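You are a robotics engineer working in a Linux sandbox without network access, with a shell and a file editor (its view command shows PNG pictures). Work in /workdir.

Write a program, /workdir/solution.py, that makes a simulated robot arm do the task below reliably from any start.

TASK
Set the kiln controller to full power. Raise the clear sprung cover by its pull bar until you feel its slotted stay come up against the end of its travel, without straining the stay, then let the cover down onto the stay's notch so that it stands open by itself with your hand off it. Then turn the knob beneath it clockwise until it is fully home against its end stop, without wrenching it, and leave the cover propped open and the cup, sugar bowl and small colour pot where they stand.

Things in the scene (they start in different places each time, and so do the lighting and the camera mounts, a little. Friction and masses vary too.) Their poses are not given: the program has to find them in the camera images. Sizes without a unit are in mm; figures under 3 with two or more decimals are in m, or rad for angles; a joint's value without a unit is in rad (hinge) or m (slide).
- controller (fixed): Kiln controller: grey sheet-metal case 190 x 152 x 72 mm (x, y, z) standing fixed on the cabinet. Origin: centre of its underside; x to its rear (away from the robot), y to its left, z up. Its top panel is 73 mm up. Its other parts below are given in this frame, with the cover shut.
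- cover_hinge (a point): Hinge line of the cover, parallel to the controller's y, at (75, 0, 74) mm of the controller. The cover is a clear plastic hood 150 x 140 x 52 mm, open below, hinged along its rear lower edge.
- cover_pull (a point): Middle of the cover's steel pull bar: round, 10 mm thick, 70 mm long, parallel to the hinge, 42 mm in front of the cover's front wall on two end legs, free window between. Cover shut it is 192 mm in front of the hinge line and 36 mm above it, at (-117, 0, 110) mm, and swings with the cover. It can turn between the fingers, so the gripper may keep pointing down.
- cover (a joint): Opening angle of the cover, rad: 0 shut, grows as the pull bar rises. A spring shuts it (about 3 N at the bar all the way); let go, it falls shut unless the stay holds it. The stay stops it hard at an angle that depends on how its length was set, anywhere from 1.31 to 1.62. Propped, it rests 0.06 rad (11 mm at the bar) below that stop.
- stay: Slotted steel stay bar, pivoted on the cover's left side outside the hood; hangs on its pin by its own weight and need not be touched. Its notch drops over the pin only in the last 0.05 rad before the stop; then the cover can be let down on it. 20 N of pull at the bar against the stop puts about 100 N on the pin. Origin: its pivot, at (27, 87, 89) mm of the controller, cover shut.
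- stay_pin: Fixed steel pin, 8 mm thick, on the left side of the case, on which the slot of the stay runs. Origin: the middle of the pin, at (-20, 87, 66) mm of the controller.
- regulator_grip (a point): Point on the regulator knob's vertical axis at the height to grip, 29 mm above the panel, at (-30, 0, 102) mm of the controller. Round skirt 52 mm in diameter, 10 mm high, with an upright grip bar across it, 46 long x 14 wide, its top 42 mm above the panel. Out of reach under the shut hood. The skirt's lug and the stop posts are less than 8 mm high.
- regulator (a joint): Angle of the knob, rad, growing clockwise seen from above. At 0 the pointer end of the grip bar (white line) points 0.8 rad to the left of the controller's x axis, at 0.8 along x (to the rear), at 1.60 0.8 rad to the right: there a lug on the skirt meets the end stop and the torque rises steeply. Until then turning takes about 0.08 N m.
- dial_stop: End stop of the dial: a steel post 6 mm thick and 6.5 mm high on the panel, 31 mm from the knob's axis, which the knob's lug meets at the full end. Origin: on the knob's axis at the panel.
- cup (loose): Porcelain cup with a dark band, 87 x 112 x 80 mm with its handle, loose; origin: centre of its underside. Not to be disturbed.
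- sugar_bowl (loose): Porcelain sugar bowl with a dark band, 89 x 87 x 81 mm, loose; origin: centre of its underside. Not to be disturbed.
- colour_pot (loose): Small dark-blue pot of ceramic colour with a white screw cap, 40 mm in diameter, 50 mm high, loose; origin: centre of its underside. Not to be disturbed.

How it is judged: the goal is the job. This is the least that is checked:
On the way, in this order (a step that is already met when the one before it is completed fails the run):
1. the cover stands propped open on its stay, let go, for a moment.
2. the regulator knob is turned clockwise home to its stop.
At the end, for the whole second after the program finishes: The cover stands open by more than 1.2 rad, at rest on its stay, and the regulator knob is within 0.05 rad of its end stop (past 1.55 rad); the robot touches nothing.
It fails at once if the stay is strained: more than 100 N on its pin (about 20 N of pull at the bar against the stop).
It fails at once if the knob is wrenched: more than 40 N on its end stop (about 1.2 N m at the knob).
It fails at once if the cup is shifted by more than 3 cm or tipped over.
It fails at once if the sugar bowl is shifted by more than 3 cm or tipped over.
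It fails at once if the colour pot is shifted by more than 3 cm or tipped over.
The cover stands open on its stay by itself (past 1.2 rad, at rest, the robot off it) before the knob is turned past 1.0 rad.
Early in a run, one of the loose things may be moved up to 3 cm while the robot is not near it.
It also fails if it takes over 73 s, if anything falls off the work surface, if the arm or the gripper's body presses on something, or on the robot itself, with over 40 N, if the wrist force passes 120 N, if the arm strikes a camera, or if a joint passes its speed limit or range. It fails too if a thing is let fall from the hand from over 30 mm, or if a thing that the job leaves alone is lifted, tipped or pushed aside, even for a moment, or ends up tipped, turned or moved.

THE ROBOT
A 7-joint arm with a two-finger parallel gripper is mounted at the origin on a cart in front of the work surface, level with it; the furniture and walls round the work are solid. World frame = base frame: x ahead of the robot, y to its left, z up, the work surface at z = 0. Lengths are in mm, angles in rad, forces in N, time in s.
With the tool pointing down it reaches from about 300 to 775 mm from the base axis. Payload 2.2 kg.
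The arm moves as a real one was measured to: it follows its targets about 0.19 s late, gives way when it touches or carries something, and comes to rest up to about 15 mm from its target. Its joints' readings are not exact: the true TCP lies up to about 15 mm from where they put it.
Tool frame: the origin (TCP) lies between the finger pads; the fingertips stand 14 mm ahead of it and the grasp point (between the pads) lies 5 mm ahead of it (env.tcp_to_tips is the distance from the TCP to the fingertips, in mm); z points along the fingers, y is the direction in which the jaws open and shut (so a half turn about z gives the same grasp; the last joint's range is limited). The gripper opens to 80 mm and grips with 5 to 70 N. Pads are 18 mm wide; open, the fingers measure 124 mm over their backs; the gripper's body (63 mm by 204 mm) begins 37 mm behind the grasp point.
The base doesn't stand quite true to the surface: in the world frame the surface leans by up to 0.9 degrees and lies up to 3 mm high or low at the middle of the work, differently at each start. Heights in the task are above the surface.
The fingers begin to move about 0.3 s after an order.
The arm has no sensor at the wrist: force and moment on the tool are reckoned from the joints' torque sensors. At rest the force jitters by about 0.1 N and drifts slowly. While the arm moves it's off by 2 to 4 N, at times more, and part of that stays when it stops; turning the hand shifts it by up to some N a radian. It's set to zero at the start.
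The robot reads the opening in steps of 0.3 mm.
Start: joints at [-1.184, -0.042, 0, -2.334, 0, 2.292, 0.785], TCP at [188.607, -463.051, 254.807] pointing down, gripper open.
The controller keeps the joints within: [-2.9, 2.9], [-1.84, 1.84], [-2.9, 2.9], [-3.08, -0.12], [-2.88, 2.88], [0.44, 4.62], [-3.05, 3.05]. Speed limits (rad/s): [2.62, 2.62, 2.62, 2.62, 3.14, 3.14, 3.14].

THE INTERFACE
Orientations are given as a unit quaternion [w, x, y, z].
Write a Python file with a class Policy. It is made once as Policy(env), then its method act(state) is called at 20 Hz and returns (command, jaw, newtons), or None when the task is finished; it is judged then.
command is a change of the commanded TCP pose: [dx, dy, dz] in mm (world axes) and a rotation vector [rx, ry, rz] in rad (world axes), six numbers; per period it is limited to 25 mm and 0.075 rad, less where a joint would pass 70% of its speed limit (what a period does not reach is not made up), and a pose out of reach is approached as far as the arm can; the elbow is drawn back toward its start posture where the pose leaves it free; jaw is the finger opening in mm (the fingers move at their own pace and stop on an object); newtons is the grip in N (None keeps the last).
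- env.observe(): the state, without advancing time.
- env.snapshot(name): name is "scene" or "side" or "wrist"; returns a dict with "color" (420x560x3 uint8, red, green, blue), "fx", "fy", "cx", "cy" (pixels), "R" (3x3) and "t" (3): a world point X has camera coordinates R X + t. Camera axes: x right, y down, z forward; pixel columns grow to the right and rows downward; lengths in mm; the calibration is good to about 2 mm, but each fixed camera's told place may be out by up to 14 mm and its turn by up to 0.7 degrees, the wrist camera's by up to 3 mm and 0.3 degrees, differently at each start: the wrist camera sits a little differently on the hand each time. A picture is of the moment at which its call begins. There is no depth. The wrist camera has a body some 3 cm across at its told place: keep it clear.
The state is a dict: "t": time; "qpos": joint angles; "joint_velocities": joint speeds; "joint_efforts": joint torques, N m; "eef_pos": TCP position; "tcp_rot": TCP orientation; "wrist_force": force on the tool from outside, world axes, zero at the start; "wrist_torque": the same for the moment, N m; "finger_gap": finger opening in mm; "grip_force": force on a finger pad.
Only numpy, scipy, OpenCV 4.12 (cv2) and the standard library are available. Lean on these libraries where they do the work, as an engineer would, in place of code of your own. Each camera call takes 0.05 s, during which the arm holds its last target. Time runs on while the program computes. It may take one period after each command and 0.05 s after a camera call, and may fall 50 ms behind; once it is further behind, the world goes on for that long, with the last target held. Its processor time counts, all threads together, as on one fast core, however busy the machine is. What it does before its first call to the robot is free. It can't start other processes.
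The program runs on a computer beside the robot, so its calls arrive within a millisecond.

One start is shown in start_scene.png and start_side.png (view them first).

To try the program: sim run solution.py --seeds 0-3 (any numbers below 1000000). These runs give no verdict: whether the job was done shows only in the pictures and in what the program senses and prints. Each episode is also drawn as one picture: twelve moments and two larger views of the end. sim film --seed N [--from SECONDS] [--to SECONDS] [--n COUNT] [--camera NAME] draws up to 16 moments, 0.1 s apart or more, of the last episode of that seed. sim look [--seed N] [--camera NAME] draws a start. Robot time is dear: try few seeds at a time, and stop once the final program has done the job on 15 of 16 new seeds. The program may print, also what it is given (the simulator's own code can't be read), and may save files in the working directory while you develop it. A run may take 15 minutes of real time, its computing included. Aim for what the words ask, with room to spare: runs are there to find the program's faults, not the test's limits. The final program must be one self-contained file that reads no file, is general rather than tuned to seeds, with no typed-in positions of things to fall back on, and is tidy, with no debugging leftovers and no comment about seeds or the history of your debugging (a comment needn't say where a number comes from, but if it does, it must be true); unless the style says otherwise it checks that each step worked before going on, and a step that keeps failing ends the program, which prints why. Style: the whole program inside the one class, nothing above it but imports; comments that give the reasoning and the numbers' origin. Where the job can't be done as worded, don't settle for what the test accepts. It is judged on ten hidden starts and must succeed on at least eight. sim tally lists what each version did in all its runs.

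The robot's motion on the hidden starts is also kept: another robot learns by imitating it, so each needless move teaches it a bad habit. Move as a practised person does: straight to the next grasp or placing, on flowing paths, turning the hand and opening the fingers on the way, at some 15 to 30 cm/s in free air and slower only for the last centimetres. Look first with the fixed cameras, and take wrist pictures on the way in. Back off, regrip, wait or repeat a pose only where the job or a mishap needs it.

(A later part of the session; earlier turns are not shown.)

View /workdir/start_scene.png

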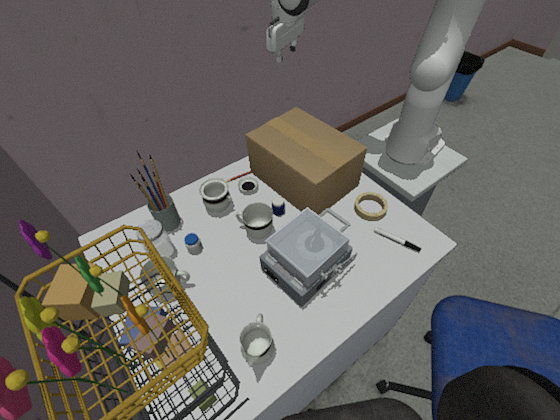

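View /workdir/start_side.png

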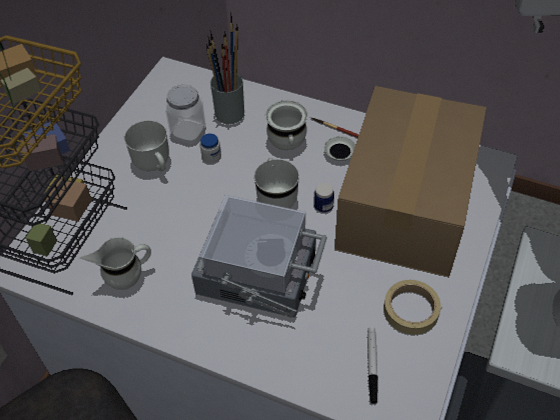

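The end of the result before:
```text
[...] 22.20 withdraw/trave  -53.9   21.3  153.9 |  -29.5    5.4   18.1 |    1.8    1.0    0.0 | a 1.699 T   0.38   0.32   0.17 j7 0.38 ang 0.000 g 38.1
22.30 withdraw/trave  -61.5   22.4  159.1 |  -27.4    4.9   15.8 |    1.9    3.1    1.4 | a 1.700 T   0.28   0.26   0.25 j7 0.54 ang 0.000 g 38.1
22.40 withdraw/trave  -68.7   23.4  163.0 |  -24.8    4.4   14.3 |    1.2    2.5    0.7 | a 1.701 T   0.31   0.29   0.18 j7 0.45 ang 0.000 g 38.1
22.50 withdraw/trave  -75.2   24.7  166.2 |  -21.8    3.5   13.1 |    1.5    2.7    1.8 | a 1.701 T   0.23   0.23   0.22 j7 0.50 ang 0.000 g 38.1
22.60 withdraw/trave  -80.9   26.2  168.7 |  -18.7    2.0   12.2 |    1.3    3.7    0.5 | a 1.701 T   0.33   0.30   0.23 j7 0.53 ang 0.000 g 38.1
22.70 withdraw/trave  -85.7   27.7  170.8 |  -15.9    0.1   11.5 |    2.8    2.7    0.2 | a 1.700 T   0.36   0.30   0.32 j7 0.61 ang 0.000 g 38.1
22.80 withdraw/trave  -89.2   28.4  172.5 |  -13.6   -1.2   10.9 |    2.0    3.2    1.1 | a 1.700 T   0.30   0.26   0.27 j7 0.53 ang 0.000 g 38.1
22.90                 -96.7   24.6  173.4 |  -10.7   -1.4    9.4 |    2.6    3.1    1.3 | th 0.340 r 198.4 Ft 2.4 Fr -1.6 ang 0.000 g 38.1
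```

View /workdir/pics/film_10_1.png

```bash
cd /workdir; cat > wp.py <<'E'
import pickle,glob,sys,numpy as np,cv2
f=sys.argv[1] if sys.argv[1]!='-' else sorted(glob.glob('data/r_*'))[-1]
log,pics=pickle.load(open(f,'rb'));ims=[c['color'][...,::-1] for c in pics[-4:]]
cv2.imwrite('pics/z.png',cv2.resize(np.vstack([np.hstack(ims[:2]),np.hstack(ims[2:])]),None,fx=1.5,fy=1.5,interpolation=cv2.INTER_CUBIC))
E
python3 wp.py -
```

View /workdir/pics/z.png

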